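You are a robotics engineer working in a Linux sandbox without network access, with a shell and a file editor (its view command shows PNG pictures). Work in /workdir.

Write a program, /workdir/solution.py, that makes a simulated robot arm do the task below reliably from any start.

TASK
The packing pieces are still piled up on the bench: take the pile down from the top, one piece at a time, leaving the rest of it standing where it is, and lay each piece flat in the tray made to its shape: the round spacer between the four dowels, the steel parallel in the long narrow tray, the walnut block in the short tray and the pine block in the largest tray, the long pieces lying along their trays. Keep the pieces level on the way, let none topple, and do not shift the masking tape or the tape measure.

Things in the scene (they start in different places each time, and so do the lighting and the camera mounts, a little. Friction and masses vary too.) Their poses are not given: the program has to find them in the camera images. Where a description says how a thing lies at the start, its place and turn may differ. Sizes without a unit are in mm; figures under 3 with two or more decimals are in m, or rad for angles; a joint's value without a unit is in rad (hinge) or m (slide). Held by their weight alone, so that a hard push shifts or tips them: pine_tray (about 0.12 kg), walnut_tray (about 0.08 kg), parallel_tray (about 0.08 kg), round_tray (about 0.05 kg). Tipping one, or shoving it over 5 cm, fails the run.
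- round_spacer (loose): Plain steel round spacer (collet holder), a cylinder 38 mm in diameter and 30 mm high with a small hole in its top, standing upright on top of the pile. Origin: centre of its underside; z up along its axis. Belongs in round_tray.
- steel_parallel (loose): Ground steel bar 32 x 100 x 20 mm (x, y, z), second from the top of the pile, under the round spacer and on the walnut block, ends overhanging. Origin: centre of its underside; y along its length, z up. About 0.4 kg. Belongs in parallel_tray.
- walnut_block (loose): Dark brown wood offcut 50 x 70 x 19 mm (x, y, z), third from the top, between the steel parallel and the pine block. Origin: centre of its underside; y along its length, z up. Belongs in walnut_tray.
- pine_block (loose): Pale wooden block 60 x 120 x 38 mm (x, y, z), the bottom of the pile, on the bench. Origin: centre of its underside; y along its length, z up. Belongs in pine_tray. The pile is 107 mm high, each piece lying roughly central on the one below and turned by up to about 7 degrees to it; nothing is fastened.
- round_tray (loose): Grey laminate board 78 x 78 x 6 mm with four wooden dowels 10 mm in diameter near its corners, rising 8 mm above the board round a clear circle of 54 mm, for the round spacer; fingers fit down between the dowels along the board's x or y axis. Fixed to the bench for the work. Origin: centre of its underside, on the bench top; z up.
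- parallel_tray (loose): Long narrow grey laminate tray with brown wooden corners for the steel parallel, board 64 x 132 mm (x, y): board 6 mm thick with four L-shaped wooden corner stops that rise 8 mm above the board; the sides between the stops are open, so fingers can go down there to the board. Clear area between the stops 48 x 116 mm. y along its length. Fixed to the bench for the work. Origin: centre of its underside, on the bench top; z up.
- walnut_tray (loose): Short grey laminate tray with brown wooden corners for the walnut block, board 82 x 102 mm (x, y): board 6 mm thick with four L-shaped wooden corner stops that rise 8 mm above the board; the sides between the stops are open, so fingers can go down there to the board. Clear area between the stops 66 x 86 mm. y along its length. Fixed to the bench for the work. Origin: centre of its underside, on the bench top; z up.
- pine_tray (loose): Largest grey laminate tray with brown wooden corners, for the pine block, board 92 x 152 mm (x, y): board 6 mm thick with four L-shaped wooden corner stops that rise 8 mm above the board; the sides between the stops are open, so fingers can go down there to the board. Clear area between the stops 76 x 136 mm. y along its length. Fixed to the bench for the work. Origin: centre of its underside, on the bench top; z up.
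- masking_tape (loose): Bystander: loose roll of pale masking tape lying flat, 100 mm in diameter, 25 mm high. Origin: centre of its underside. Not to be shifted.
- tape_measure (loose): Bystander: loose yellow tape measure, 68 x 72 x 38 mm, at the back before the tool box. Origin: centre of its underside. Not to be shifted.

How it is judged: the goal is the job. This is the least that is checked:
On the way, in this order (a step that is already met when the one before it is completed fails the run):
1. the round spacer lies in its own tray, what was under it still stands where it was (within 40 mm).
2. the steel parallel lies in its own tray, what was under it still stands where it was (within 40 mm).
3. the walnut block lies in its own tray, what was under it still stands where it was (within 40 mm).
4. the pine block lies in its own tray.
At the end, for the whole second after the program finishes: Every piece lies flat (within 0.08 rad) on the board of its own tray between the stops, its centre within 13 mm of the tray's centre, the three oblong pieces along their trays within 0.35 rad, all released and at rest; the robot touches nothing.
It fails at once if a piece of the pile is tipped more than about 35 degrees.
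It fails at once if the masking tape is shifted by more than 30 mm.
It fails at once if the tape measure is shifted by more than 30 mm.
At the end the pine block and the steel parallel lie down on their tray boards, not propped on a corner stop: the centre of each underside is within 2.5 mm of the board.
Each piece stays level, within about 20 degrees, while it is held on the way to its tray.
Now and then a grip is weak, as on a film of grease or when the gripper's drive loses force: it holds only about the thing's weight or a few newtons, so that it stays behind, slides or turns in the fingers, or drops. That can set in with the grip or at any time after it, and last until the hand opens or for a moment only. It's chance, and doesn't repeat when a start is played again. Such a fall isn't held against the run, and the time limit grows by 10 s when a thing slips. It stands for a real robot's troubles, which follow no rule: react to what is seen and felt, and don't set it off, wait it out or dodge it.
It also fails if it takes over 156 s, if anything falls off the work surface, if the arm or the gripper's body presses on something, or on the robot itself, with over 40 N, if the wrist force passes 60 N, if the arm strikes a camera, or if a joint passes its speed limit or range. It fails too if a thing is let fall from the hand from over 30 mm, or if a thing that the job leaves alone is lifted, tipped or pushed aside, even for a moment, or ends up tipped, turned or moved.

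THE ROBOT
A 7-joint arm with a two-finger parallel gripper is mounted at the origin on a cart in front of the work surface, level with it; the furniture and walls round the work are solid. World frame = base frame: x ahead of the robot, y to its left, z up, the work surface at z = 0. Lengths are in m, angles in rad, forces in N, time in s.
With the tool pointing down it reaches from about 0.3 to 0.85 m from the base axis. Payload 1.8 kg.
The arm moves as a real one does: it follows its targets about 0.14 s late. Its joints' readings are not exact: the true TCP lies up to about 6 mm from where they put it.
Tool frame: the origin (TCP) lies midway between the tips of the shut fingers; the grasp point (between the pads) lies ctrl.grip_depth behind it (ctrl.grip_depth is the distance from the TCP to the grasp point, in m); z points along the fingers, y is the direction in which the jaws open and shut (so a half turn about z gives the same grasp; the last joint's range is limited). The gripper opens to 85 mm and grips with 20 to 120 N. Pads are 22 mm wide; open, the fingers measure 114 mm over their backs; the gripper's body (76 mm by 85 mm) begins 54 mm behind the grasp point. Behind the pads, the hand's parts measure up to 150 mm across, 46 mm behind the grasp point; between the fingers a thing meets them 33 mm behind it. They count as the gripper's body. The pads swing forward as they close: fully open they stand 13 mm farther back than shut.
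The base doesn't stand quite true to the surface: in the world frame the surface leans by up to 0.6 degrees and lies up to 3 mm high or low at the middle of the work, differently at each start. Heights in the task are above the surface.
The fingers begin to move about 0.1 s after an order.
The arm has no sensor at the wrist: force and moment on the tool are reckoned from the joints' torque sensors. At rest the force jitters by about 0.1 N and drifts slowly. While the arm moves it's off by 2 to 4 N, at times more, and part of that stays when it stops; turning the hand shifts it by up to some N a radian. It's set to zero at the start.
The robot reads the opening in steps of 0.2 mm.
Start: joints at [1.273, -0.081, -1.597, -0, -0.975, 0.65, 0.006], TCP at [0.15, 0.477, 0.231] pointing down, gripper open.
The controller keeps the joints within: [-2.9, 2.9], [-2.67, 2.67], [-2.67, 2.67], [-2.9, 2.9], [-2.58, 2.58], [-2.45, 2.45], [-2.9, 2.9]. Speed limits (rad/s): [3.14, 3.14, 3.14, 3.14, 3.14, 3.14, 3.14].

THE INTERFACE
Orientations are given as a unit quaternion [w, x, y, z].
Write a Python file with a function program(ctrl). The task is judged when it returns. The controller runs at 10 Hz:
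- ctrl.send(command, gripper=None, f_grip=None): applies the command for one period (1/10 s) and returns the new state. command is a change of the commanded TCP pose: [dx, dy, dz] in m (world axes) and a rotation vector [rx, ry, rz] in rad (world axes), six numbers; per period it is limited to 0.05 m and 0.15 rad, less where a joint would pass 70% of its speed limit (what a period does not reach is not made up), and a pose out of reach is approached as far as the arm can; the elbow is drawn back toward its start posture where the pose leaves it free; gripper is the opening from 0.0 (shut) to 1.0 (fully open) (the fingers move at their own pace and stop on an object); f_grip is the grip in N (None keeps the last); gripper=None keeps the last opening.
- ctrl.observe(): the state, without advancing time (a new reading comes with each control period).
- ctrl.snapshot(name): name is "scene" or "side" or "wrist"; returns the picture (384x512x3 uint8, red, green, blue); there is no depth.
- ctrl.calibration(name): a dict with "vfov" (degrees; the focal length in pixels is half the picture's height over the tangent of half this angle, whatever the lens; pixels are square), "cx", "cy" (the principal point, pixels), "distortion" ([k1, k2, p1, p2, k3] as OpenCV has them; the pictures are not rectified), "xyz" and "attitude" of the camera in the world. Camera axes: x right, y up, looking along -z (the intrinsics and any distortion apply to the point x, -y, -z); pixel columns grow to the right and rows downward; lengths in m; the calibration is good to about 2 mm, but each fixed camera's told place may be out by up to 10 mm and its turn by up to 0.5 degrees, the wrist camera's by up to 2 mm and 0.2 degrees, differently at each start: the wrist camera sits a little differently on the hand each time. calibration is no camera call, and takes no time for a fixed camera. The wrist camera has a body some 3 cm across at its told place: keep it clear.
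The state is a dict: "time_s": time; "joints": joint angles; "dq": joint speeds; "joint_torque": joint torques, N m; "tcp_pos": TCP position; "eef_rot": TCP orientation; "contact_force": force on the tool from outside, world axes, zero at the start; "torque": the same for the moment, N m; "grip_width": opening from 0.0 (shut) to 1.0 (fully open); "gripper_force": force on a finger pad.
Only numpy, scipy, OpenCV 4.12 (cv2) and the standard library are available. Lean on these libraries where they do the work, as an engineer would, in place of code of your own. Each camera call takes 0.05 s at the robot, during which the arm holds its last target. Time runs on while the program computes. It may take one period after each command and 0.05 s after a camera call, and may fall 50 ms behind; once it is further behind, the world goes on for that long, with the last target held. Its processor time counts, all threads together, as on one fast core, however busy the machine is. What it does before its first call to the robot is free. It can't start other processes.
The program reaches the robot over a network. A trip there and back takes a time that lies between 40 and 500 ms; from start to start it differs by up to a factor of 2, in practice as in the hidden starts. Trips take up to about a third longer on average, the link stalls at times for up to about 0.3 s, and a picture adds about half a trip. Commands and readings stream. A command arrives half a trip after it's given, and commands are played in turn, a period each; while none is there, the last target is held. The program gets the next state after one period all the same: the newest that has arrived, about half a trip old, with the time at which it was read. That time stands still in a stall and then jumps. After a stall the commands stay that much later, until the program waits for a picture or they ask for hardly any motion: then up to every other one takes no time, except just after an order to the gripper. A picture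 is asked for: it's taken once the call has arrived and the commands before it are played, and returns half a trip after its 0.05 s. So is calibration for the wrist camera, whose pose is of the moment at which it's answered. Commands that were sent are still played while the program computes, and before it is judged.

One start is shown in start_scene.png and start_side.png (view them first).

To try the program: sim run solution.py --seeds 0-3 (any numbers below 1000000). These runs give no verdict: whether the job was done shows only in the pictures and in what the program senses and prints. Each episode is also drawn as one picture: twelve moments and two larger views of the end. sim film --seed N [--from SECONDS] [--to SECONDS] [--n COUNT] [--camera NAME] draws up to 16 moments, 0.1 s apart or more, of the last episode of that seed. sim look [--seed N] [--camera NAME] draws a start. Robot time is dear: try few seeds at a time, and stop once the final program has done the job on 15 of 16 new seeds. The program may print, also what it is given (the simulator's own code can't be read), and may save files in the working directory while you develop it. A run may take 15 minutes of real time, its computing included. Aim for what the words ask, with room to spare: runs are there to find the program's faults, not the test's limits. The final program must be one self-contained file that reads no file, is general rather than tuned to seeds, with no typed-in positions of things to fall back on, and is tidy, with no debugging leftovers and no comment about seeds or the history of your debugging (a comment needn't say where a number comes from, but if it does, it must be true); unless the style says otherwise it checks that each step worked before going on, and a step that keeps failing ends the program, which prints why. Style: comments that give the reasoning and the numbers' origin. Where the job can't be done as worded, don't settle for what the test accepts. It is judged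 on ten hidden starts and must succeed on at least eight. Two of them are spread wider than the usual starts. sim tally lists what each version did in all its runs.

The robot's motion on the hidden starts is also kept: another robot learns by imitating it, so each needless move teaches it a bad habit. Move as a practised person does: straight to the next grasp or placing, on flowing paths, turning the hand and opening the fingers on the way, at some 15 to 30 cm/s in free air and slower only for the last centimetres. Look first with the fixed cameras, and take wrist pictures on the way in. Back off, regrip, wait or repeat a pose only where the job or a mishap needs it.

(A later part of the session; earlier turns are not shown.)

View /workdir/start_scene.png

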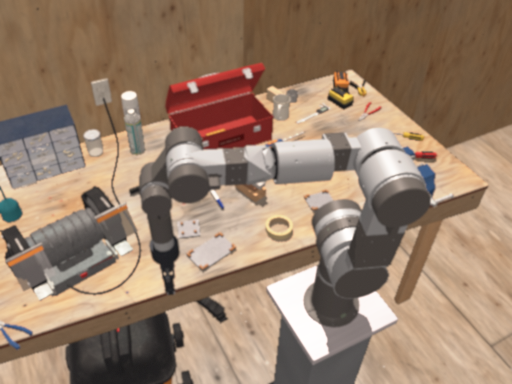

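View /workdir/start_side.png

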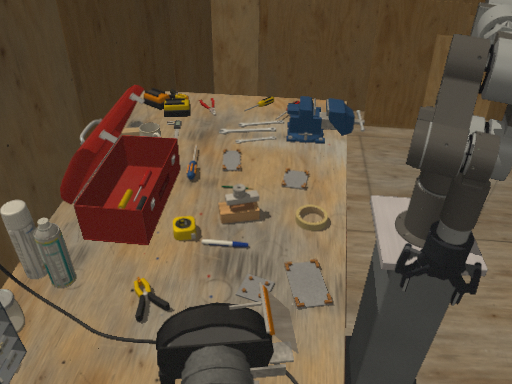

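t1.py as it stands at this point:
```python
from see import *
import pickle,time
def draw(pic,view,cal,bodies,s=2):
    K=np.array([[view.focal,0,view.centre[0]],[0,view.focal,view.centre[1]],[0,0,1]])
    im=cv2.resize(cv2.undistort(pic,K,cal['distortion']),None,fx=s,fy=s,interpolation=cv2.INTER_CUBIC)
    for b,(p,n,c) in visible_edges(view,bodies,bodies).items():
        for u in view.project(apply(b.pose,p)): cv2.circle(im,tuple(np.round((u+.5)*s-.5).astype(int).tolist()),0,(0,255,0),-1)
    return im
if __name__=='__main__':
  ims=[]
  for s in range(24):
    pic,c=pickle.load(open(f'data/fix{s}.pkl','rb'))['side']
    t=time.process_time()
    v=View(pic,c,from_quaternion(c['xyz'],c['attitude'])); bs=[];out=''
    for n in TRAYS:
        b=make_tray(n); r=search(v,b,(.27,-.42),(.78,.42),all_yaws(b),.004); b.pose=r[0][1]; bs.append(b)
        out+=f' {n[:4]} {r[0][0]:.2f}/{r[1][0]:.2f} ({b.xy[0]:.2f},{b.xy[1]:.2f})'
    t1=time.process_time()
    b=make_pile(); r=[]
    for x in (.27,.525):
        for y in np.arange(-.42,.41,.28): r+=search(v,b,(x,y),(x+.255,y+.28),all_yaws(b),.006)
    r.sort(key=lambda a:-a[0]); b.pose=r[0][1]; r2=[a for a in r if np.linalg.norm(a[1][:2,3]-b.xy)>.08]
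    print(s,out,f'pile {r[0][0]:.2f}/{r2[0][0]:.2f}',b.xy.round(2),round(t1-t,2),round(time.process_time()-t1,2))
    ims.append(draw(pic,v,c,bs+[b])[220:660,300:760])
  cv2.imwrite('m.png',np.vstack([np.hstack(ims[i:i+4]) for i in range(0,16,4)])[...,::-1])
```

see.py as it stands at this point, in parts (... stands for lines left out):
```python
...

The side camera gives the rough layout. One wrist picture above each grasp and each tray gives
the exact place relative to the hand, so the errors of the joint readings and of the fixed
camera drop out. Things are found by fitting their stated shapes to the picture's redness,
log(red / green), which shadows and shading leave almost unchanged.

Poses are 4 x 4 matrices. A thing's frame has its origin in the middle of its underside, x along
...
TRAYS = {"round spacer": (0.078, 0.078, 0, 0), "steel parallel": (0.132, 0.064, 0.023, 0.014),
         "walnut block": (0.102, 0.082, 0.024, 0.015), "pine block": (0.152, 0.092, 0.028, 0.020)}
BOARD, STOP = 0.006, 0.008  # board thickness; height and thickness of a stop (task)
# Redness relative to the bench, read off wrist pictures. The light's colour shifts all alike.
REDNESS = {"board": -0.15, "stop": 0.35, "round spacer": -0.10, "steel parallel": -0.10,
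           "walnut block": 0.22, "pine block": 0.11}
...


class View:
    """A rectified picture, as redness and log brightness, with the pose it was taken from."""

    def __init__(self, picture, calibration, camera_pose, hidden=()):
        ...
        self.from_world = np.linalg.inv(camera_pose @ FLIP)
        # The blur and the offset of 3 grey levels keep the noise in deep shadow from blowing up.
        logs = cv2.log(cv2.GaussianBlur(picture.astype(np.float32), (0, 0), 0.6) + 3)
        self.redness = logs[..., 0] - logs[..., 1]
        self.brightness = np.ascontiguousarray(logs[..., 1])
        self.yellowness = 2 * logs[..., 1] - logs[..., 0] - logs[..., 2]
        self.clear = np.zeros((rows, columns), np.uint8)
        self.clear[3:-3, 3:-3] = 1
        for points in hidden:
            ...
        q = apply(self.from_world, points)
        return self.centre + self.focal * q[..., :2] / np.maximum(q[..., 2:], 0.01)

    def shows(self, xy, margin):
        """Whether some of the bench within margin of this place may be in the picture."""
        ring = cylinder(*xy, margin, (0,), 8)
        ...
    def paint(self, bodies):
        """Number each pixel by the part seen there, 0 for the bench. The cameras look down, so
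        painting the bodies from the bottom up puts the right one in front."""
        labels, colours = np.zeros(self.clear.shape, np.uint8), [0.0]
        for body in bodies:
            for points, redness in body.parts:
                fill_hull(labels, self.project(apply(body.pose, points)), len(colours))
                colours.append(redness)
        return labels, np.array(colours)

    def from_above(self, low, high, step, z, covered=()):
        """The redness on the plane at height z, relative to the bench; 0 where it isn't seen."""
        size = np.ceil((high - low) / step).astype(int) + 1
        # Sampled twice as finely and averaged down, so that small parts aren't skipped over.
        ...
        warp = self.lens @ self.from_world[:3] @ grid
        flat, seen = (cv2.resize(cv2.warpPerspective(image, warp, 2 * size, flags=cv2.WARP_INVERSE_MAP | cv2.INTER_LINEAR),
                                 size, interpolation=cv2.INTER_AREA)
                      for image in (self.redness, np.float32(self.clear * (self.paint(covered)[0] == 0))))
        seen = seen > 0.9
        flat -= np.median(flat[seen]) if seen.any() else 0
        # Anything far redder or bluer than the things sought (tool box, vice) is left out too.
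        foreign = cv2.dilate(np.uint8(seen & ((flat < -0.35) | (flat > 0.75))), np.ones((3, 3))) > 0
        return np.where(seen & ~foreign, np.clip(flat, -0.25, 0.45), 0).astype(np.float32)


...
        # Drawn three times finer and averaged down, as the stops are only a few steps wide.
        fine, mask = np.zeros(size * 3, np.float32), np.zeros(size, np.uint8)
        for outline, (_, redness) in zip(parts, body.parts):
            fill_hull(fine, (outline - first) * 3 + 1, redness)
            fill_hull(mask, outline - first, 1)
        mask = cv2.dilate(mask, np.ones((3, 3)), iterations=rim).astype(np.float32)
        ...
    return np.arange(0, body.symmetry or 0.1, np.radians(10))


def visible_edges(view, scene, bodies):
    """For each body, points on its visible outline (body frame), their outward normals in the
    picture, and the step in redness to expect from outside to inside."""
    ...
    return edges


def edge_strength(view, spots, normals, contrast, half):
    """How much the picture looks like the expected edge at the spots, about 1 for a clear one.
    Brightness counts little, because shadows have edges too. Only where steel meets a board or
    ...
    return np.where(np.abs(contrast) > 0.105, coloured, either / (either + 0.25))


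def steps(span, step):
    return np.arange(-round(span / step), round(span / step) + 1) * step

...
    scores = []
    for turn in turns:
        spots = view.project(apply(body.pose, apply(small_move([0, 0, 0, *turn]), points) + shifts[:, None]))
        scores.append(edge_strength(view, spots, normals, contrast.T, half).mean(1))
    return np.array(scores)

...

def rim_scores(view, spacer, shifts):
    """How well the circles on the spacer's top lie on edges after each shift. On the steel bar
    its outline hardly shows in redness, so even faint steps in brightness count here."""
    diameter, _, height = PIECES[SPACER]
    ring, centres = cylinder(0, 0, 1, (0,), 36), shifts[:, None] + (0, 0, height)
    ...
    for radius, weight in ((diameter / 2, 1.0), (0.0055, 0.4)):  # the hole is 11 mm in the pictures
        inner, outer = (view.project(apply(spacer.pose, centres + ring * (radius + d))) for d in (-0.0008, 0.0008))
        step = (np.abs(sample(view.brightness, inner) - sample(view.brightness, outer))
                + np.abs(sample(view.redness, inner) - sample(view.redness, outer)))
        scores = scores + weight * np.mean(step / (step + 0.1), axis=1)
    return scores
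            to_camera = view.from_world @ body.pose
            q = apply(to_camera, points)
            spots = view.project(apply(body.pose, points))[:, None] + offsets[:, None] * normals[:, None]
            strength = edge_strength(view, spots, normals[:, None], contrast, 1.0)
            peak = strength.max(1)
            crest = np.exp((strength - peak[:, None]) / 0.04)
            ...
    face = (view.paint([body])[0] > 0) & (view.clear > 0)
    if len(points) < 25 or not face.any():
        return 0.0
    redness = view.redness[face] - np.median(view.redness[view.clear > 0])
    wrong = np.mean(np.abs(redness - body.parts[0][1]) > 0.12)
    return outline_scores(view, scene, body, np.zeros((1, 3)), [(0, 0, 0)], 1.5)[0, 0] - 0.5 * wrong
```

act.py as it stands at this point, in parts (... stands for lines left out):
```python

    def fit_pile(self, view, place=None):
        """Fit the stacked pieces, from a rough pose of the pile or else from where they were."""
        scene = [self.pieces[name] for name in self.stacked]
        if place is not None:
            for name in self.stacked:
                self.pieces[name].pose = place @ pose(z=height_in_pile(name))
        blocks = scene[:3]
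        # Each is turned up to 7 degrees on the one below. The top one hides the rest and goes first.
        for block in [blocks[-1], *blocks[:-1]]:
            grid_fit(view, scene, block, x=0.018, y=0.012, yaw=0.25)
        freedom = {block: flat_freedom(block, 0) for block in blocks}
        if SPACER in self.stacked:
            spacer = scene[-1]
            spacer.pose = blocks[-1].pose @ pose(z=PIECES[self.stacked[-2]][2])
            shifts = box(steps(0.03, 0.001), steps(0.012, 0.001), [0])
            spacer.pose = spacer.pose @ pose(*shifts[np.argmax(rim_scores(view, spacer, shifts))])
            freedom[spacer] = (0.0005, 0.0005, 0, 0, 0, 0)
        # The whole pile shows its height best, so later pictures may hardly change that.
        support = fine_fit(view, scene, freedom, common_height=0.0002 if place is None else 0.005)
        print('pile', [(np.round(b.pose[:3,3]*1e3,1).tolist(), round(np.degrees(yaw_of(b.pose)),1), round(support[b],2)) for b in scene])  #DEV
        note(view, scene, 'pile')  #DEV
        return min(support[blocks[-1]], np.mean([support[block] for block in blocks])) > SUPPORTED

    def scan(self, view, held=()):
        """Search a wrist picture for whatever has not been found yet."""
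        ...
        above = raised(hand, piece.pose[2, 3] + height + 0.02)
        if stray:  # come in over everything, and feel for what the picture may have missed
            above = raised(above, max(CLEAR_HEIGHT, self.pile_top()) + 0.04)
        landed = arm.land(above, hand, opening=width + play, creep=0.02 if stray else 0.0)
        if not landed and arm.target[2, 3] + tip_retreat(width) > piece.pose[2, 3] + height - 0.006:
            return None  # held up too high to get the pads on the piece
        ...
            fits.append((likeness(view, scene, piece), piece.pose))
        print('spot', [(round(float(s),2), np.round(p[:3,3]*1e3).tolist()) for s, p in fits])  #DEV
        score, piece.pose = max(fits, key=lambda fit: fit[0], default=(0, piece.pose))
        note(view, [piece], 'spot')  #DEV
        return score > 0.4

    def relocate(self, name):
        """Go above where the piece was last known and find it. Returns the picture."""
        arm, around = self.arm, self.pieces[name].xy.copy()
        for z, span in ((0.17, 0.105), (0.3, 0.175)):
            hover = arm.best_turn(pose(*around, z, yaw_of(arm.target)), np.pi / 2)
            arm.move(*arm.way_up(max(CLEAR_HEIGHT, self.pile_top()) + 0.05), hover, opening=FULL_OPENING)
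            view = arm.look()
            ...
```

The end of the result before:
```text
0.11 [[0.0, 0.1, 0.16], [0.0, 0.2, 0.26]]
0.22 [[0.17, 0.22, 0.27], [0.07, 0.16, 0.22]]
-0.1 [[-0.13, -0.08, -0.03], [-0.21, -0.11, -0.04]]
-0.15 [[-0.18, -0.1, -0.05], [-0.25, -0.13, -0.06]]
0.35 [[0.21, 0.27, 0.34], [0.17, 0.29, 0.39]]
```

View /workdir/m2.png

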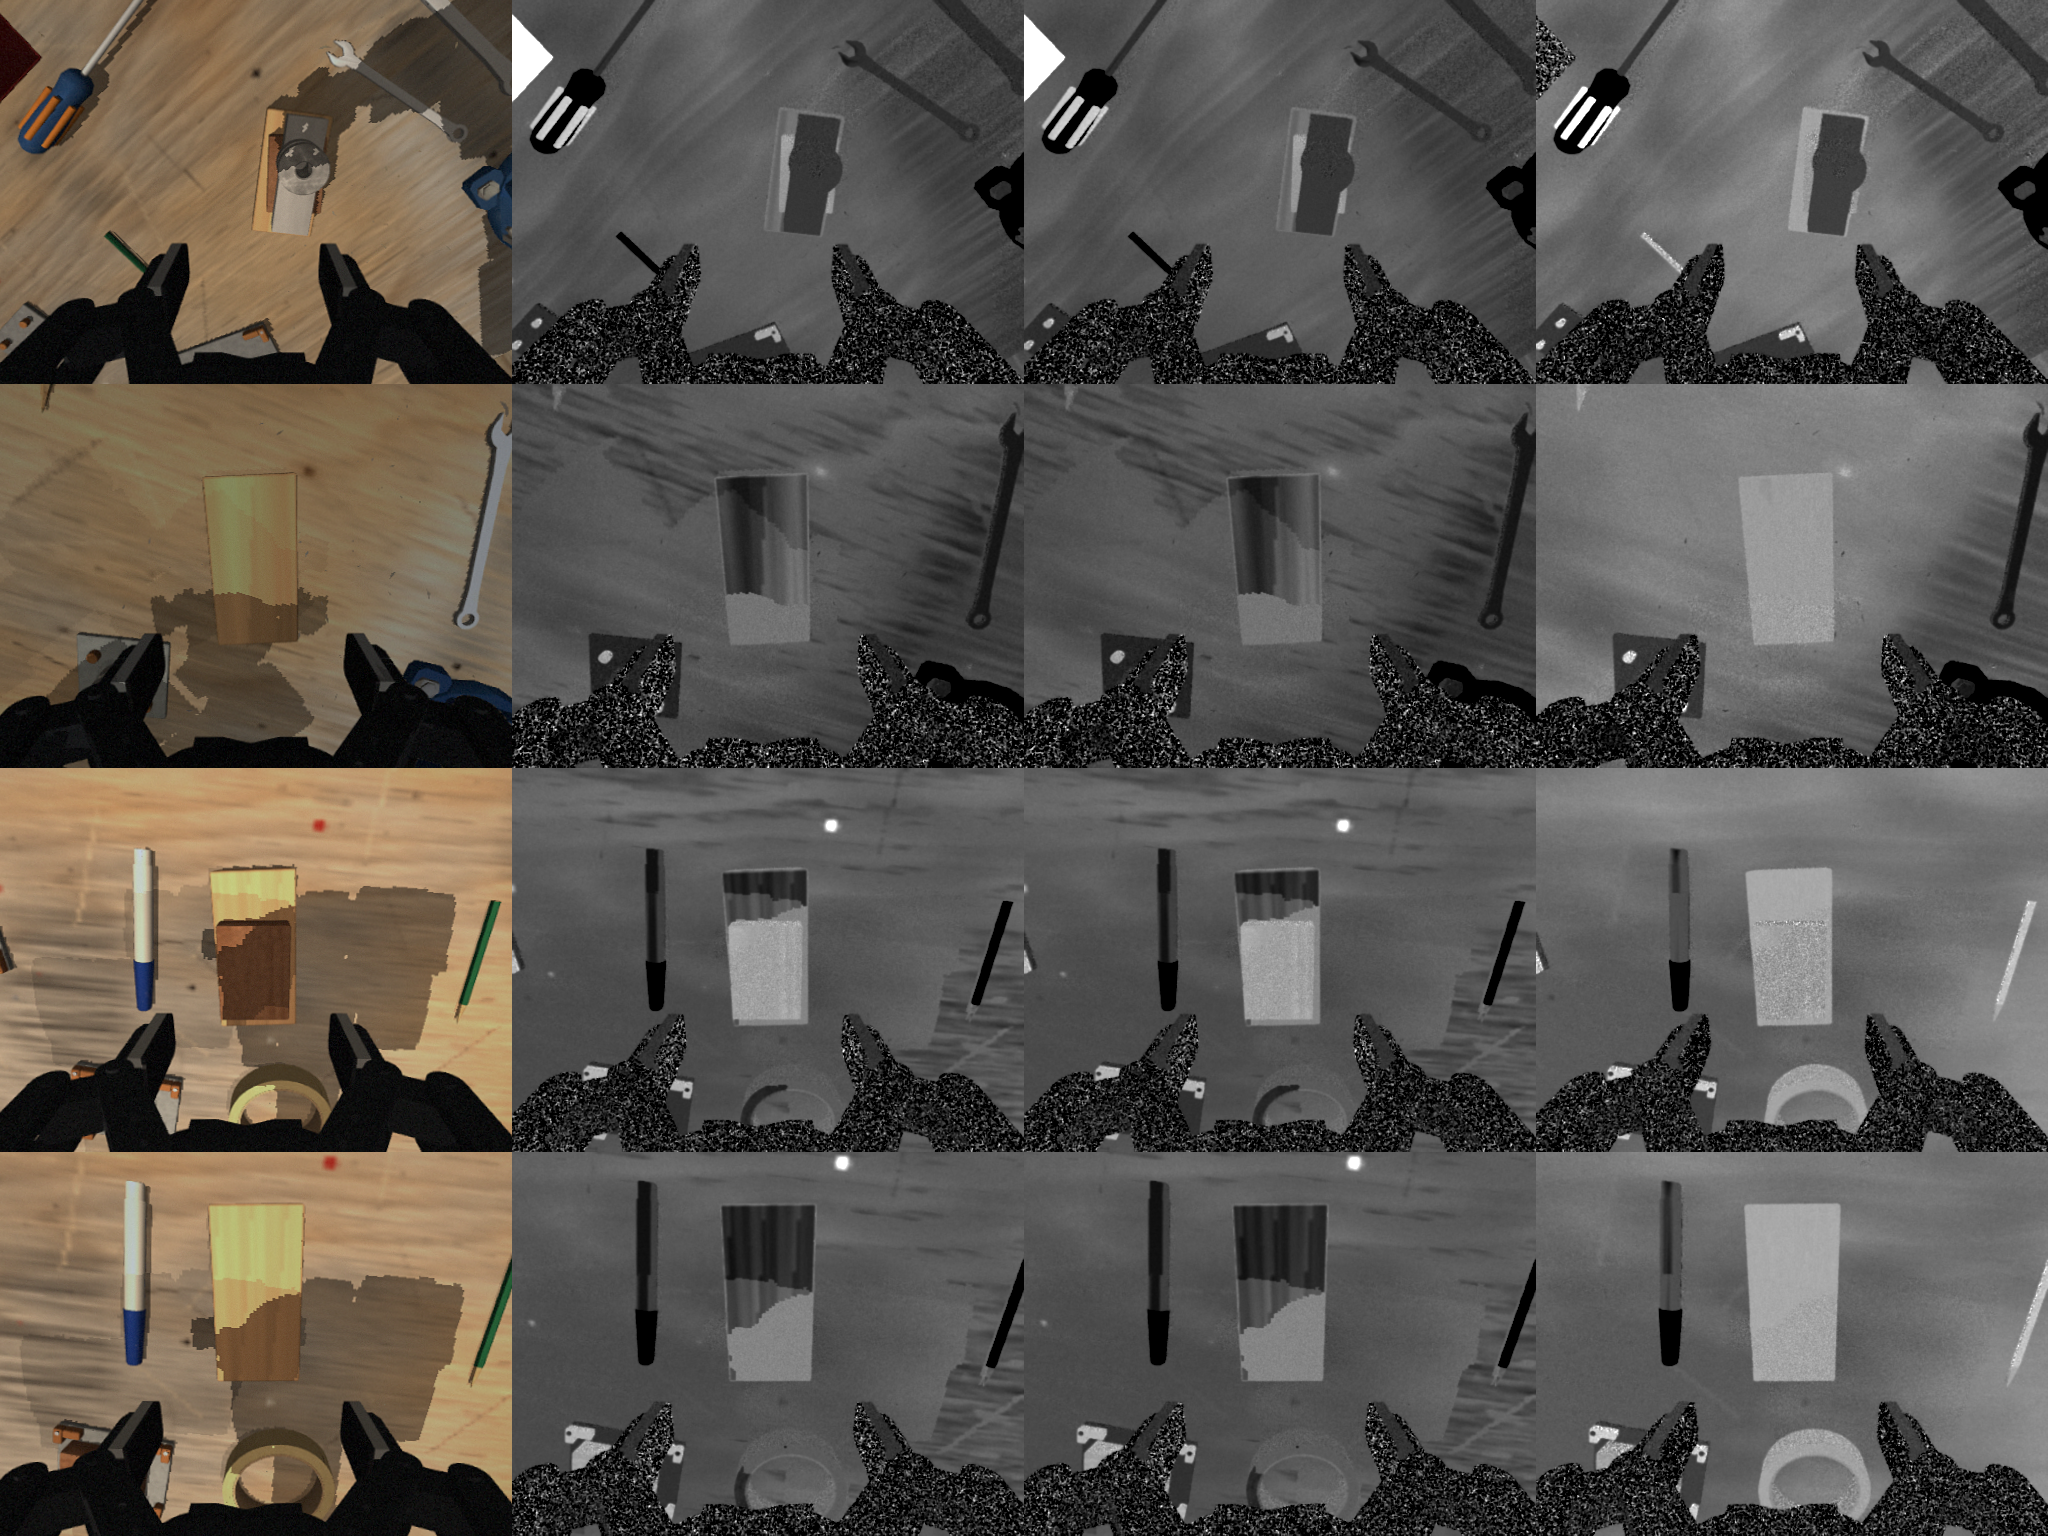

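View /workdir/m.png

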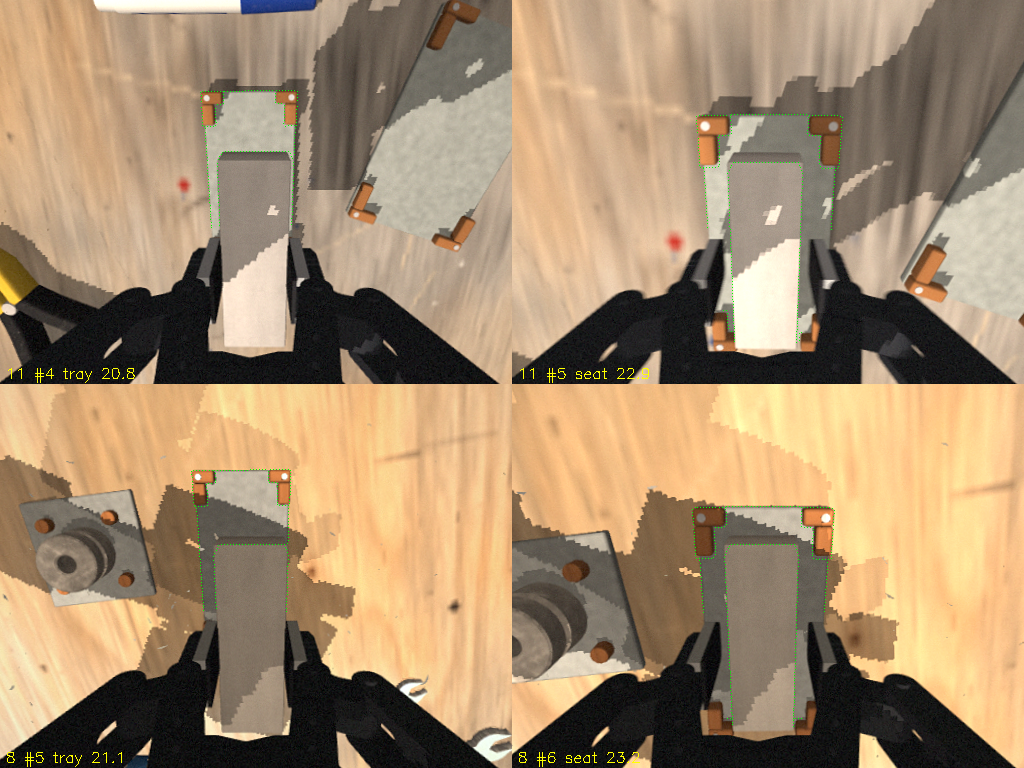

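```bash
cd /workdir; python3 - <<'E'
s=open('see.py').read()
def rep(a,b,n=1):
    global s
    assert s.count(a)>=1,a
    s=s.replace(a,b)
rep("""to the picture's redness,
log(red / green), which shadows and shading leave almost unchanged.""","""to the picture's tint,
the log ratios red / green and green / blue, which shadows and shading leave almost unchanged.""")
a=s.index("# Redness relative"); b=s.index("FLIP =")
s=s[:a]+'''# Tints relative to the bench, log(red / green) + log(green / blue) j: medians over wrist pictures.
TINT = {"board": -0.10 - 0.13j, "stop": 0.27 + 0.29j, "round spacer": -0.08 - 0.11j,
        "steel parallel": -0.08 - 0.11j, "walnut block": 0.22 + 0.16j, "pine block": 0.10 + 0.20j}
'''+s[b:]
rep("REDNESS","TINT")
a=s.index("        self.redness = logs"); b=s.index("        self.clear = np.zeros")
s=s[:a]+'''        red, green = logs[..., 0] - logs[..., 1], logs[..., 1] - logs[..., 2]
        self.yellowness = green - red
        # On brightly lit wood the red clips. Unclipped, wood has red at about half of green or more.
        self.tint = np.dstack([np.maximum(red, 0.5 * green), green])
        self.brightness = np.ascontiguousarray(logs[..., 1])
'''+s[b:]
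rep("as redness and log","as tint and log")
rep('''    def shows(self''','''    def tint_at(self, pixels):
        return sample(self.tint, pixels).view(np.complex64)[..., 0]

    def shows(self''')
rep('"""The redness on the plane','"""The warmth on the plane')
rep("for image in (self.redness, np","for image in (self.warmth, np")
rep("        self.brightness = np.asc","        self.warmth = (self.tint[..., 0] + green) / 2\n        self.brightness = np.asc")
rep("(flat < -0.35) | (flat > 0.75)","(flat < -0.33) | (flat > 0.5)")
rep("np.clip(flat, -0.25, 0.45)","np.clip(flat, -0.22, 0.35)")
rep("fill_hull(fine, (outline - first) * 3 + 1, redness)","fill_hull(fine, (outline - first) * 3 + 1, (tint.real + tint.imag) / 2)")
a=s.index("def visible_edges"); b=s.index("def steps(")
s=s[:a]+'''def trace(view, body, corners):
    """Points every 3 pixels round the outline of some corners, and their outward normals."""
    pixels = view.project(apply(body.pose, corners))
    hull = cv2.convexHull(pixels.astype(np.float32), returnPoints=False)[:, 0]
    after = np.roll(hull, -1)
    sides = pixels[after] - pixels[hull]
    lengths = np.linalg.norm(sides, axis=1) + 1e-9
    reach = np.r_[0, np.cumsum(lengths)]
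    along = np.linspace(0, reach[-1], int(np.clip(reach[-1] / 3, 4, 300)), endpoint=False) + 0.5
    side = np.minimum(np.searchsorted(reach, along) - 1, len(hull) - 1)
    share = ((along - reach[side]) / lengths[side])[:, None]
    points = corners[hull[side]] * (1 - share) + corners[after[side]] * share
    return points, (sides[:, ::-1] * (1, -1) / lengths[:, None])[side]


def visible_edges(view, scene, bodies):
    """For each body, points on its visible edges (body frame), their outward normals in the
    picture, and the step in tint to expect from outside to inside."""
    labels, tints = view.paint(scene)
    labels[view.clear == 0] = 255

    def either_side(body, points, normals):
        spots = view.project(apply(body.pose, points))
        probes = np.round(spots[:, None] + normals[:, None] * np.array([[-2], [2]])).astype(int)
        return labels[probes[..., 1].clip(0, labels.shape[0] - 1), probes[..., 0].clip(0, labels.shape[1] - 1)].T

    edges, label = {}, 0
    for body in scene:
        found, is_piece = [], len(body.parts) == 1
        for corners, tint in body.parts:
            label += 1
            if body not in bodies:
                continue
            points, normals = trace(view, body, corners)
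            inside, outside = either_side(body, points, normals)
            keep = (inside == label) & (outside < label)
            contrast = tint - tints[np.where(keep, outside, 0)]
            keep &= (contrast != 0) | is_piece  # no edge where a stop's two arms join
            found.append((points[keep], normals[keep], contrast[keep]))
            if is_piece:  # left out, the edge between top and side would pass for the outline
                points, normals = trace(view, body, corners[corners[:, 2] > 0])
                keep = np.all(either_side(body, points, normals) == label, axis=0)
                found.append((points[keep], normals[keep], np.zeros(keep.sum())))
        if found:
            edges[body] = [np.concatenate(column) for column in zip(*found)]
    return edges


def edge_strength(view, spots, normals, contrast, half):
    """How much the picture looks like the expected edge at the spots, about 1 for a clear one.
    Brightness counts little, because shadows have edges too. Only between like tints, as of steel
    and a board or the bench's grey stains, must it do most of the work."""
    inner, outer = spots - half * normals, spots + half * normals
    step = view.tint_at(inner) - view.tint_at(outer)
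    bright = np.abs(sample(view.brightness, inner) - sample(view.brightness, outer))
    along = (step * np.complex64(np.exp(-1j * np.angle(contrast)))).real
    tinted = along / (np.abs(along) + 0.1) + 0.5 * bright / (bright + 0.3)
    either = bright + 1.5 * np.abs(step)
    return np.where(np.abs(contrast) > 0.15, tinted, either / (either + 0.25))


'''+s[b:]
rep("contrast.T, half","contrast, half")
rep("normals[:, None], contrast, 1.0","normals[:, None], contrast[:, None], 1.0")
rep("np.abs(sample(view.redness, inner) - sample(view.redness, outer))","np.abs(view.tint_at(inner) - view.tint_at(outer))")
rep("hardly shows in redness","hardly shows in tint")
rep("""    redness = view.redness[face] - np.median(view.redness[view.clear > 0])
    wrong = np.mean(np.abs(redness - body.parts[0][1]) > 0.12)""","""    tints = (view.tint[face] - np.median(view.tint[view.clear > 0][::20], axis=0)) @ (1, 1j)
    wrong = np.mean(np.abs(tints - body.parts[0][1]) > 0.17)""")
rep("redness","tint"); rep("colours = np","tints = np"); rep("len(colours)","len(tints)"); rep("colours.append","tints.append"); rep("np.array(colours)","np.array(tints)")
open('see.py','w').write(s)

s=open('act.py').read()
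a=s.index("        scene = [self.pieces[name] for name in self.stacked]"); b=s.index("        if SPACER in self.stacked:")
s=s[:a]+'''        scene = [self.pieces[name] for name in self.stacked]
        if place is not None:
            for name in self.stacked:
                self.pieces[name].pose = place @ pose(z=height_in_pile(name))
        blocks, base = scene[:3], scene[0].pose[2, 3]
        grid_fit(view, scene, blocks[-1], x=0.022, y=0.016, yaw=0.25)
        # The half hidden ones are sought only where the task allows: roughly central under the
        # one above and turned by up to 7 degrees. Further off they would take its edges for theirs.
        for lower, upper in reversed(list(zip(blocks, blocks[1:]))):
            lower.pose = pose(*upper.xy, lower.pose[2, 3], yaw_of(upper.pose))
            grid_fit(view, scene, lower, x=0.012, y=0.008, yaw=0.15)
        freedom = {block: flat_freedom(block, 0) for block in blocks}
'''+s[b:]
rep("""        # The whole pile shows its height best, so later pictures may hardly change that.
        support = fine_fit(view, scene, freedom, common_height=0.0002 if place is None else 0.005)
""","""        support = fine_fit(view, scene, freedom, common_height=0.005)
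""")
rep("""        return min(support[blocks[-1]], np.mean([support[block] for block in blocks])) > SUPPORTED
""","""        if place is not None:
            return min(support[blocks[-1]], np.mean([support[block] for block in blocks])) > SUPPORTED
        # The whole pile showed its height best; the wood blocks alone seem 2 to 4 mm too low.
        rise = base - scene[0].pose[2, 3]
        for piece in scene:
            piece.pose = pose(z=rise) @ piece.pose
        return support[blocks[-1]] > SUPPORTED
""")
rep("""        note(view, [piece], 'spot')  #DEV
""","""        note(view, [piece], 'spot')  #DEV
        # The picture makes a lone piece seem too low, and it can be no lower than what is under it.
        floor = max(base[2] - 0.002, heights_at(piece.pose[None, :3, 3], others)[0])
        piece.pose = raised(piece.pose, floor)
""")
rep("""        arm, around = self.arm, self.pieces[name].xy.copy()
""","""        arm, last = self.arm, self.pieces[name].pose
        around = last[:2, 3]
""")
rep("pose(*around, z, yaw_of(arm.target)), np.pi / 2)","pose(*around, z, yaw_of(last)), np.pi)")
rep("creep=0.02 if stray","creep=0.012 if stray")
open('act.py','w').write(s)
E
cat > reg.py <<'E'
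import sys,pickle,time,builtins
exec(open('see.py').read()+open('act.py').read())
from t1 import draw
def note(*a): pass
old={0.11:TINT['pine block'],0.22:TINT['walnut block'],-0.1:TINT[SPACER],-0.15:TINT['board'],0.35:TINT['stop']}
rng=np.random.default_rng(0); P=builtins.print
def print(*a): pass
class A: pass
names=list(PIECES)
for s in map(int,sys.argv[1:]):
    N,L=pickle.load(open(f'data/run{s}.pkl','rb')); J=Job.__new__(Job); J.pieces={n:make_piece(n) for n in PIECES}; J.arm=A()
    for i,(tag,t,raw,bs) in enumerate(N):
        v=View(*raw); B=[Body([(p,old.get(c,c)) for p,c in b[0]],b[1],b[2]) for b in bs]
        f=lambda b:(b.pose[:3,3]*1e3).round(1).tolist()+[round(float(np.degrees(yaw_of(b.pose))))]
        if tag=='pile':
            J.stacked=names[::-1][:len(B)]
            if len(B)==4:
                pile=make_pile(); pile.pose=pose(*B[1].xy+rng.normal(0,.01,2),0,yaw_of(B[1].pose))
                c=search(v,pile,pile.xy-.04,pile.xy+.04,yaw_of(pile.pose)+steps(.45,.09),.003); ok=J.fit_pile(v,c[0][1]); ex=round(float(c[0][0]),2)
            else: ok=J.fit_pile(v); ex=''
            sc=[J.pieces[n] for n in J.stacked]; keep=[b.pose for b in sc]
            su=fine_fit(v,sc,{b:(.002,.002,0,0,0,.01) for b in sc},.005); z=sc[0].pose[2,3]
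            for b,k in zip(sc,keep): b.pose=k
            P(s,i,'pile',ok,ex,'z%.1f'%(z*1e3),[(f(b)[:2]+f(b)[3:],round(float(su[b]),2)) for b in sc])
        if tag=='tray':
            n=[k for k in PIECES if abs(PIECES[k][2]-B[1].parts[0][0][:,2].max())<1e-6][0]
            hb=raw[3][0]; R=np.stack([hb[4]-hb[0],hb[2]-hb[0],hb[1]-hb[0]],1); R/=np.linalg.norm(R,axis=0); H=np.eye(4);H[:3,:3]=R;H[:3,3]=hb.mean(0)-.095*R[:,2]
            J.arm.hand=H; g=pose(z=-TIP_HEIGHT[n]+tip_retreat(PIECES[n][1])); pc=J.pieces[n]; kp=pc.pose; pc.pose=H@g
            tr=B[0]; t0=tr.pose; tr.pose=t0@pose(*rng.uniform(-.018,.018,2),rng.uniform(-.004,.004),rng.uniform(-.1,.1))
            grid_fit(v,[tr,pc],tr,x=.024,y=.024,yaw=.15); su=fine_fit(v,[tr,pc],{tr:flat_freedom(tr,.004)})[tr]
            g2,sure=J.measure_held(v,n,[tr,pc],g); s2=fine_fit(v,[tr,pc],{pc:(0,)*6})[pc]; pc.pose=kp
            P(s,i,'   tray',n[:5],(as_six(np.linalg.inv(t0)@tr.pose)*1e3).round(1)[[0,1,2,5]],round(su,2),'held',(as_six(g2)*1e3).round(1)[[0,1,2,4]],round(s2,2))
        if tag=='seat':
            tr,pc=B; grid_fit(v,B,pc,x=.008,y=.006,yaw=.05); su=fine_fit(v,B,{b:flat_freedom(b,.002) for b in B})
            P(s,i,'       seat',(as_six(np.linalg.inv(tr.pose)@pc.pose)*1e3).round(1)[:3],[round(float(x),2) for x in su.values()])
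E
python3 t1.py | cut -c1-150; python3 reg.py 1 2 3 5 6 7 8 9 10 11
```

```text
0  roun 0.78/0.41 (0.36,0.26) stee 0.78/0.60 (0.54,0.30) waln 0.84/0.57 (0.63,-0.22) pine 0.88/0.58 (0.71,0.01) pile 0.89/0.72 [ 0.52 -0.32] 0.24 0.09
1  roun 0.71/0.40 (0.59,-0.32) stee 0.61/0.56 (0.41,-0.19) waln 0.86/0.59 (0.41,-0.19) pine 0.91/0.59 (0.57,0.02) pile 0.73/0.71 [ 0.49 -0.34] 0.2 0.0
2  roun 0.81/0.41 (0.63,0.06) stee 0.82/0.57 (0.39,0.23) waln 0.90/0.57 (0.61,0.26) pine 0.84/0.48 (0.44,-0.09) pile 0.91/0.65 [ 0.6  -0.32] 0.24 0.1
3  roun 0.81/0.39 (0.62,0.30) stee 0.78/0.60 (0.56,-0.29) waln 0.78/0.64 (0.40,-0.13) pine 0.84/0.57 (0.35,0.24) pile 0.86/0.70 [0.54 0.02] 0.28 0.09
4  roun 0.68/0.41 (0.67,0.02) stee 0.59/0.59 (0.66,0.28) waln 0.84/0.53 (0.66,0.27) pine 0.79/0.48 (0.57,-0.26) pile 0.88/0.75 [ 0.38 -0.23] 0.27 0.12
5  roun 0.65/0.43 (0.47,-0.31) stee 0.86/0.62 (0.63,0.02) waln 0.80/0.63 (0.64,-0.27) pine 0.64/0.56 (0.41,0.36) pile 0.66/0.62 [ 0.57 -0.34] 0.27 0.1
6  roun 0.70/0.38 (0.35,-0.24) stee 0.79/0.56 (0.71,0.01) waln 0.85/0.63 (0.43,0.26) pine 0.75/0.52 (0.57,0.28) pile 0.92/0.65 [ 0.5  -0.32] 0.28 0.12
7  roun 0.63/0.41 (0.62,-0.37) stee 0.86/0.57 (0.57,0.28) waln 0.82/0.58 (0.34,0.30) pine 0.81/0.55 (0.41,-0.30) pile 0.92/0.73 [0.66 0.03] 0.26 0.12
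8  roun 0.66/0.41 (0.41,-0.31) stee 0.74/0.58 (0.51,-0.34) waln 0.82/0.61 (0.42,0.14) pine 0.58/0.55 (0.59,0.32) pile 0.87/0.70 [0.6  0.03] 0.27 0.12
9  roun 0.66/0.39 (0.62,-0.23) stee 0.80/0.56 (0.48,-0.10) waln 0.81/0.61 (0.63,0.34) pine 0.54/0.53 (0.47,-0.07) pile 0.84/0.68 [ 0.46 -0.25] 0.26 0.
10  roun 0.78/0.39 (0.65,0.32) stee 0.79/0.62 (0.42,0.23) waln 0.78/0.55 (0.62,-0.23) pine 0.80/0.56 (0.34,-0.25) pile 0.87/0.77 [ 0.59 -0.02] 0.27 0.
11  roun 0.77/0.40 (0.66,0.04) stee 0.76/0.56 (0.59,0.26) waln 0.83/0.45 (0.39,-0.34) pine 0.77/0.51 (0.45,0.23) pile 0.91/0.60 [ 0.55 -0.24] 0.27 0.1
12  roun 0.68/0.42 (0.69,-0.26) stee 0.87/0.58 (0.41,0.24) waln 0.80/0.60 (0.63,0.26) pine 0.83/0.55 (0.64,0.01) pile 0.90/0.65 [ 0.52 -0.32] 0.27 0.1
13  roun 0.72/0.39 (0.35,-0.30) stee 0.87/0.54 (0.51,0.00) waln 0.87/0.58 (0.37,0.31) pine 0.55/0.50 (0.50,0.32) pile 0.92/0.70 [ 0.53 -0.28] 0.27 0.1
14  roun 0.78/0.39 (0.64,0.28) stee 0.77/0.60 (0.49,-0.31) waln 0.83/0.61 (0.66,-0.27) pine 0.77/0.62 (0.35,0.30) pile 0.90/0.73 [0.61 0.02] 0.27 0.13
15  roun 0.67/0.38 (0.55,-0.27) stee 0.76/0.59 (0.38,-0.20) waln 0.80/0.62 (0.56,0.30) pine 0.85/0.52 (0.38,0.20) pile 0.89/0.73 [ 0.62 -0.01] 0.26 0.
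16  roun 0.68/0.41 (0.61,-0.27) stee 0.83/0.58 (0.33,-0.34) waln 0.81/0.63 (0.45,0.17) pine 0.73/0.47 (0.61,0.27) pile 0.90/0.75 [ 0.56 -0.04] 0.29 0.
17  roun 0.67/0.41 (0.51,-0.28) stee 0.76/0.59 (0.33,-0.34) waln 0.81/0.64 (0.62,0.26) pine 0.82/0.52 (0.63,-0.04) pile 0.88/0.75 [0.41 0.27] 0.3 0.13
18  roun 0.39/0.39 (0.50,0.00) stee 0.84/0.57 (0.50,-0.27) waln 0.89/0.68 (0.49,0.02) pine 0.83/0.55 (0.64,-0.28) pile 0.87/0.72 [0.6  0.25] 0.31 0.14
19  roun 0.64/0.38 (0.41,-0.18) stee 0.81/0.59 (0.55,-0.29) waln 0.88/0.66 (0.42,0.14) pine 0.54/0.53 (0.55,-0.28) pile 0.90/0.67 [0.66 0.02] 0.29 0.1
20  roun 0.66/0.41 (0.53,-0.33) stee 0.86/0.60 (0.49,0.25) waln 0.77/0.62 (0.61,0.32) pine 0.89/0.50 (0.59,0.00) pile 0.91/0.68 [ 0.38 -0.38] 0.26 0.1
21  roun 0.41/0.40 (0.43,0.16) stee 0.83/0.62 (0.43,0.20) waln 0.79/0.61 (0.62,-0.28) pine 0.83/0.57 (0.67,-0.02) pile 0.84/0.66 [ 0.49 -0.19] 0.26 0.
22  roun 0.64/0.45 (0.60,-0.36) stee 0.82/0.60 (0.35,0.25) waln 0.79/0.60 (0.47,-0.30) pine 0.55/0.55 (0.47,-0.28) pile 0.87/0.68 [0.6  0.03] 0.19 0.0
23  roun 0.80/0.43 (0.64,0.26) stee 0.81/0.59 (0.69,0.00) waln 0.88/0.60 (0.41,-0.15) pine 0.74/0.56 (0.37,0.30) pile 0.86/0.68 [ 0.54 -0.31] 0.18 0.0
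1 1 pile True 0.7 z-4.1 [([439.3, 322.2, 153], 1.0), ([447.7, 318.2, 154], 0.83), ([445.4, 320.2, 163], 0.98), ([433.3, 324.4, 161], 0.82)]
1 2 pile True 0.67 z-5.3 [([439.5, 320.6, 153], 0.92), ([449.2, 316.4, 156], 0.96), ([445.7, 318.0, 163], 0.98), ([432.9, 322.6, 163], 0.92)]
1 3    tray round [ 0.  -0.  -0.2  0.3] 0.99 held [ -0.5   1.3 -10.3 172.5] 0.94
1 4        seat [ 1.6 -2.4  6.4] [0.95, 0.77]
1 5 pile True  z-5.0 [([440.6, 321.6, 153], 0.87), ([450.2, 317.1, 157], 0.97), ([447.0, 318.7, 163], 0.99)]
1 6    tray steel [-0.1  0.2 -0.2 -1.7] 0.88 held [-0.8  1.2 -5.4 -0.4] 0.78
1 7        seat [-0.9 -2.3  5.9] [0.73, 0.87]
1 8 pile True  z-7.1 [([438.7, 320.8, 153], 0.94), ([448.3, 316.4, 157], 0.93)]
1 9    tray walnu [-0.  -0.   0.   0.5] 0.88 held [-5.7  1.2 -2.9 -0.5] 0.85
1 10        seat [-3.8  0.9  5. ] [0.68, 0.99]
1 11 pile True  z-6.0 [([442.7, 324.0, 154], 1.0)]
1 12    tray pine  [ 0.   0.  -0.6  0.4] 0.93 held [-0.4  1.4 -7.3 -1.6] 0.97
1 13        seat [-1.  -0.4  5.1] [0.82, 0.94]
2 0 pile True 0.76 z-8.5 [([578.1, -341.8, 133], 0.99), ([581.8, -348.1, 138], 0.94), ([584.0, -349.3, 133], 0.88), ([596.4, -358.7, 133], 0.86)]
2 1    tray round [-0.  -0.1  0.3  1.3] 1.0 held [ -5.4  -0.3 -11.8  -0.1] 0.87
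2 2        seat [-1.5  0.6  5.2] [0.93, 0.88]
2 3 pile True  z-10.2 [([578.2, -340.0, 133], 0.99), ([580.7, -345.9, 139], 0.95), ([583.3, -347.8, 133], 1.0)]
2 4    tray steel [-0.   0.1  0.4  1. ] 0.91 held [-1.1 -0.4 -5.1  0. ] 1.0
2 5        seat [ 2.3 -0.1  5.1] [0.75, 0.98]
2 6 pile True  z-9.7 [([578.5, -341.0, 133], 1.0), ([580.8, -346.6, 138], 0.98)]
2 7    tray walnu [-0.  -0.   0.   0.1] 0.84 held [-2.2 -0.4 -1.5  3.2] 0.94
2 8        seat [2.3 0.1 5. ] [0.64, 0.99]
2 9 pile True  z-9.5 [([578.3, -341.3, 133], 0.99)]
2 10    tray pine  [ 0.   0.  -0.1 -0. ] 0.97 held [-1.7 -0.4 -8.2  4.6] 0.92
2 11        seat [0.6 2.2 5. ] [0.82, 0.95]
3 0 pile True 0.8 z-5.5 [([535.3, 23.5, 12], 0.96), ([531.8, 23.8, 14], 0.89), ([535.8, 25.0, 16], 1.0), ([523.4, 22.5, 16], 0.65)]
3 1    tray round [ 0.1  0.   0.3 -0.2] 1.0 held [ 0.   0.  -9.7  0. ] 0.51
3 2        seat [1.7 0.3 6.5] [0.94, 0.71]
3 3 pile True  z-6.5 [([534.4, 23.1, 12], 0.97), ([530.3, 24.0, 12], 0.89), ([534.6, 24.6, 16], 0.97)]
3 4    tray steel [ 0.   0.2 -0.5 -2.1] 0.91 held [ 1.  -0.1 -5.3 -0.2] 0.9
3 5        seat [-1.6 -0.6  6. ] [0.73, 0.86]
3 6 pile True  z-8.6 [([532.9, 24.4, 11], 0.99), ([528.7, 25.0, 12], 0.96)]
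3 7    tray walnu [ 0.   0.1 -0.1 -1. ] 0.83 held [ 1.9 -0.1  0.5  1.3] 0.96
3 8        seat [-4.1  3.   5.3] [0.67, 0.95]
3 9 pile True  z-7.7 [([535.3, 29.3, 12], 0.99)]
3 10    tray pine  [-0.   0.  -0.5 -0.4] 0.9 held [-1.5 -0.  -7.5  3.6] 0.9
3 11        seat [0.2 0.7 5.6] [0.81, 0.82]
5 1 pile False 0.72 z2.3 [([262.4, 326.2, 100], 0.09), ([274.0, 332.2, 91], 0.27), ([282.3, 352.8, 86], 0.32), ([290.2, 323.6, 84], 0.21)]
5 2 pile True 0.78 z-6.6 [([556.1, 376.6, 101], 1.0), ([560.3, 368.1, 106], 0.88), ([557.2, 373.9, 100], 1.0), ([561.2, 356.7, 99], 0.89)]
5 3 pile True 0.84 z-4.8 [([555.1, 377.2, 102], 0.96), ([559.3, 368.0, 106], 0.93), ([555.9, 374.1, 100], 1.0), ([560.2, 357.4, 98], 1.0)]
5 4    tray round [ 0.   0.  -0.8  1.4] 1.0 held [ -1.1  -0.5 -11.    1.1] 0.88
5 5        seat [ 0.3 -2.1  5.2] [0.96, 0.79]
5 6 pile True  z-5.2 [([555.8, 377.8, 102], 0.98), ([560.0, 369.2, 107], 0.96), ([556.7, 375.2, 100], 0.99)]
5 7    tray steel [-0.   0.2 -1.2 -4.2] 0.93 held [-1.3 -0.6 -5.6 -0.3] 0.94
5 8        seat [-0.6 -1.   4.7] [0.71, 0.97]
5 9 pile True  z-5.5 [([555.3, 377.1, 102], 0.97), ([559.5, 368.4, 107], 0.99)]
5 10    tray walnu [-0.1  0.1 -1.1 -1.8] 0.85 held [-0.5 -0.5 -1.8  2.2] 0.99
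5 11        seat [-0.4 -1.3  4.7] [0.62, 0.99]
5 12 pile True  z-5.6 [([553.9, 376.1, 102], 1.0)]
5 13    tray pine  [-0.  -0.  -0.2  0.4] 0.96 held [-1.5 -0.5 -7.5  3.5] 0.98
5 14        seat [-0.3  0.4  5. ] [0.79, 0.92]
6 0 pile True 0.89 z-0.9 [([493.9, -309.3, 22], 0.97), ([495.5, -310.6, 23], 0.94), ([491.0, -315.5, 22], 1.0), ([497.1, -312.0, 23], 0.9)]
6 1    tray round [-0.   0.2  0.5 -0.5] 0.98 held [  0.4  -0.4 -11.2   1.1] 0.97
6 2        seat [-1.7  0.5  5.9] [0.91, 0.97]
6 3 pile True  z-1.1 [([493.6, -309.2, 22], 0.94), ([495.1, -311.1, 22], 0.9), ([490.3, -315.4, 21], 1.0)]
6 4    tray steel [-0.  -0.1  0.1  0.8] 0.91 held [ 1.4 -0.5 -8.5  1.6] 1.0
6 5        seat [ 4.5 -0.2  4.5] [0.69, 0.85]
6 6 pile True  z-1.8 [([492.6, -309.2, 22], 0.98), ([493.9, -311.0, 22], 0.97)]
6 7    tray walnu [ 0.   0.   0.3 -0.2] 0.83 held [ 1.1 -0.6 -6.   2.5] 0.98
6 8        seat [0.9 0.4 5.2] [0.68, 0.99]
6 9 pile True  z-2.0 [([493.4, -309.4, 22], 0.99)]
6 10    tray pine  [ 0.  -0.   0.3  0.1] 0.93 held [  0.3  -0.7 -10.9   6.5] 0.88
6 11        seat [ 0.8 -0.6  5.4] [0.82, 0.88]
7 0 pile True 0.94 z-3.3 [([647.8, 30.3, -4], 1.0), ([657.2, 30.4, -3], 1.0), ([650.3, 30.7, -3], 0.99), ([659.7, 31.0, -4], 0.9)]
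7 1    tray round [ 0.   0.1 -0.1  0.4] 0.99 held [  0.1   0.6 -10.8   0.6] 0.83
7 2        seat [-0.6  0.2  6.6] [0.92, 0.82]
7 3 pile True  z-5.3 [([646.4, 30.8, -4], 0.98), ([656.2, 31.0, -4], 0.86), ([649.4, 30.8, -4], 0.92)]
7 4    tray steel [-0.1 -0.1 -0.5  2.2] 0.9 held [ 2.2  0.7 -7.7  0.7] 0.98
7 5        seat [3.9 0.4 5.7] [0.72, 0.97]
7 6 pile True  z-4.7 [([648.3, 30.1, -4], 0.99), ([657.6, 30.4, -4], 0.94)]
7 7    tray walnu [ 0.  -0.  -0.4 -0. ] 0.82 held [-0.6  0.6 -6.2  0.1] 0.95
7 8        seat [-0.8  2.   4.9] [0.65, 0.97]
7 9 pile True  z-4.1 [([649.0, 31.1, -4], 0.99)]
7 10    tray pine  [-0.  -0.  -0.5 -0.4] 0.92 held [ -0.4   0.6 -10.3   3.9] 0.91
7 11        seat [-0.7  1.8  5.5] [0.8, 0.9]
8 1 pile True 0.84 z-5.8 [([596.8, 46.9, 8], 0.99), ([587.8, 47.9, 6], 0.57), ([589.8, 48.2, 8], 0.98), ([576.8, 49.1, 7], 0.9)]
8 2    tray round [-0.   0.2  0.5  0.5] 1.0 held [ -0.3   0.6 -11.2   1.1] 0.8
8 3        seat [-0.  -0.6  6. ] [0.96, 0.95]
8 4 pile True  z-6.4 [([597.4, 47.4, 7], 0.98), ([587.7, 47.5, 6], 0.95), ([590.0, 48.4, 7], 1.0)]
8 5    tray steel [ 0.  -0.   0.4  0.2] 0.92 held [ 0.5  0.6 -8.4  1.3] 0.96
8 6        seat [2.5 0.5 5.2] [0.75, 0.93]
8 7 pile True  z-6.6 [([597.4, 47.8, 7], 0.99), ([587.8, 47.9, 6], 0.96)]
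8 9    tray walnu [-0.  -0.   0.1 -0.6] 0.85 held [ 1.4  0.7 -3.4  3.5] 0.98
8 10        seat [ 2.9 -2.9  5.2] [0.68, 1.0]
8 11 pile True  z-6.7 [([597.5, 46.8, 8], 1.0)]
9 1 pile True 0.87 z-3.6 [([456.8, -282.5, -2], 0.95), ([446.1, -285.3, -1], 0.59), ([447.6, -277.8, -2], 1.0), ([444.7, -277.1, -3], 0.97)]
9 2    tray round [-0.   0.1  0.2  0.1] 0.98 held [ -0.8  -0.7 -11.6   1. ] 1.0
9 3        seat [1.2 1.4 6.6] [0.96, 0.9]
9 4 pile True  z-3.9 [([456.7, -284.2, -3], 0.93), ([447.2, -281.0, 3], 0.87), ([446.6, -279.7, -3], 0.98)]
9 5    tray steel [-0.  -0.1  0.2  0.5] 0.91 held [ 1.5 -0.8 -8.2  1.3] 0.97
9 6        seat [4.8 0.8 4.5] [0.73, 0.95]
9 7 pile True  z-5.0 [([457.0, -284.5, -3], 0.98), ([447.6, -281.2, 3], 0.98)]
9 8    tray walnu [-0.   0.  -0.5  1.6] 0.79 held [ 0.5 -0.9 -6.3  2.4] 1.0
9 9        seat [ 0.1 -0.4  4.4] [0.62, 1.0]
9 10 pile True  z-4.8 [([457.0, -283.8, -2], 0.98)]
9 11    tray pine  [ 0.   0.  -0.1 -0. ] 0.96 held [  1.3  -0.8 -11.3   6. ] 0.87
9 12        seat [-0.3 -0.   5.2] [0.83, 0.95]
10 0 pile True 0.83 z-5.0 [([589.2, -26.9, 52], 0.93), ([584.8, -35.1, 49], 0.96), ([585.2, -37.5, 52], 0.87), ([594.0, -31.2, 53], 0.9)]
10 1    tray round [ 0.  -0.  -0.1  1.2] 0.97 held [ -2.1   1.   -7.7 181.1] 0.89
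10 2        seat [0.1 0.4 5.6] [0.92, 0.8]
10 3 pile True  z-5.7 [([587.0, -27.3, 53], 0.95), ([582.5, -35.8, 50], 0.96), ([582.7, -37.9, 53], 1.0)]
10 4    tray steel [-0.  -0.   0.3  0. ] 0.93 held [ 0.7  1.2 -8.2  0.7] 0.89
10 5        seat [4.5 0.5 5.5] [0.78, 0.91]
10 6 pile True  z-6.3 [([588.0, -27.9, 52], 0.88), ([583.4, -36.4, 50], 0.97)]
10 7    tray walnu [-0.1  0.1 -0.9 -1.3] 0.82 held [-0.   1.1 -7.2  1.1] 1.0
10 8        seat [-0.1  0.7  4.5] [0.68, 0.98]
10 9 pile True  z-8.2 [([585.4, -26.2, 52], 0.98)]
10 10    tray pine  [ 0.  -0.   0.5  0.2] 0.96 held [  0.3   1.2 -11.8   4.2] 0.96
10 11        seat [-0.8  1.6  4.9] [0.82, 0.96]
11 0 pile True 0.88 z-7.1 [([527.6, -235.8, 164], 1.0), ([523.8, -234.2, 160], 0.95), ([529.6, -237.7, 160], 1.0), ([516.8, -229.8, 160], 0.91)]
11 1    tray round [-0.   0.1  0.1 -0.9] 0.99 held [ -0.6  -0.7 -11.5   0.3] 0.77
11 2        seat [-0.2 -0.4  6. ] [0.97, 0.96]
11 3 pile True  z-7.7 [([523.7, -235.5, 164], 0.99), ([521.3, -234.5, 160], 0.96), ([526.1, -238.0, 160], 1.0)]
11 4    tray steel [-0.  -0.  -0.4 -0.1] 0.94 held [ 1.3 -1.4 -5.8  0.9] 0.96
11 5        seat [ 1.7 -1.7  4.6] [0.75, 0.98]
11 6 pile True  z-10.9 [([523.8, -234.8, 164], 0.99), ([520.9, -233.8, 160], 0.97)]
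11 8    tray walnu [-0.   0.1  0.1  2.3] 0.84 held [ 1.2 -0.7 -3.8  2.2] 0.98
11 9        seat [-0.6  1.6  4.9] [0.65, 0.99]
11 10 pile True  z-10.1 [([524.7, -233.9, 164], 0.99)]
11 11    tray pine  [ 0.  -0.2 -1.   1.3] 0.98 held [  0.1  -0.6 -12.5   4.9] 0.96
11 12        seat [0.4 0.2 5.1] [0.83, 0.89]
```

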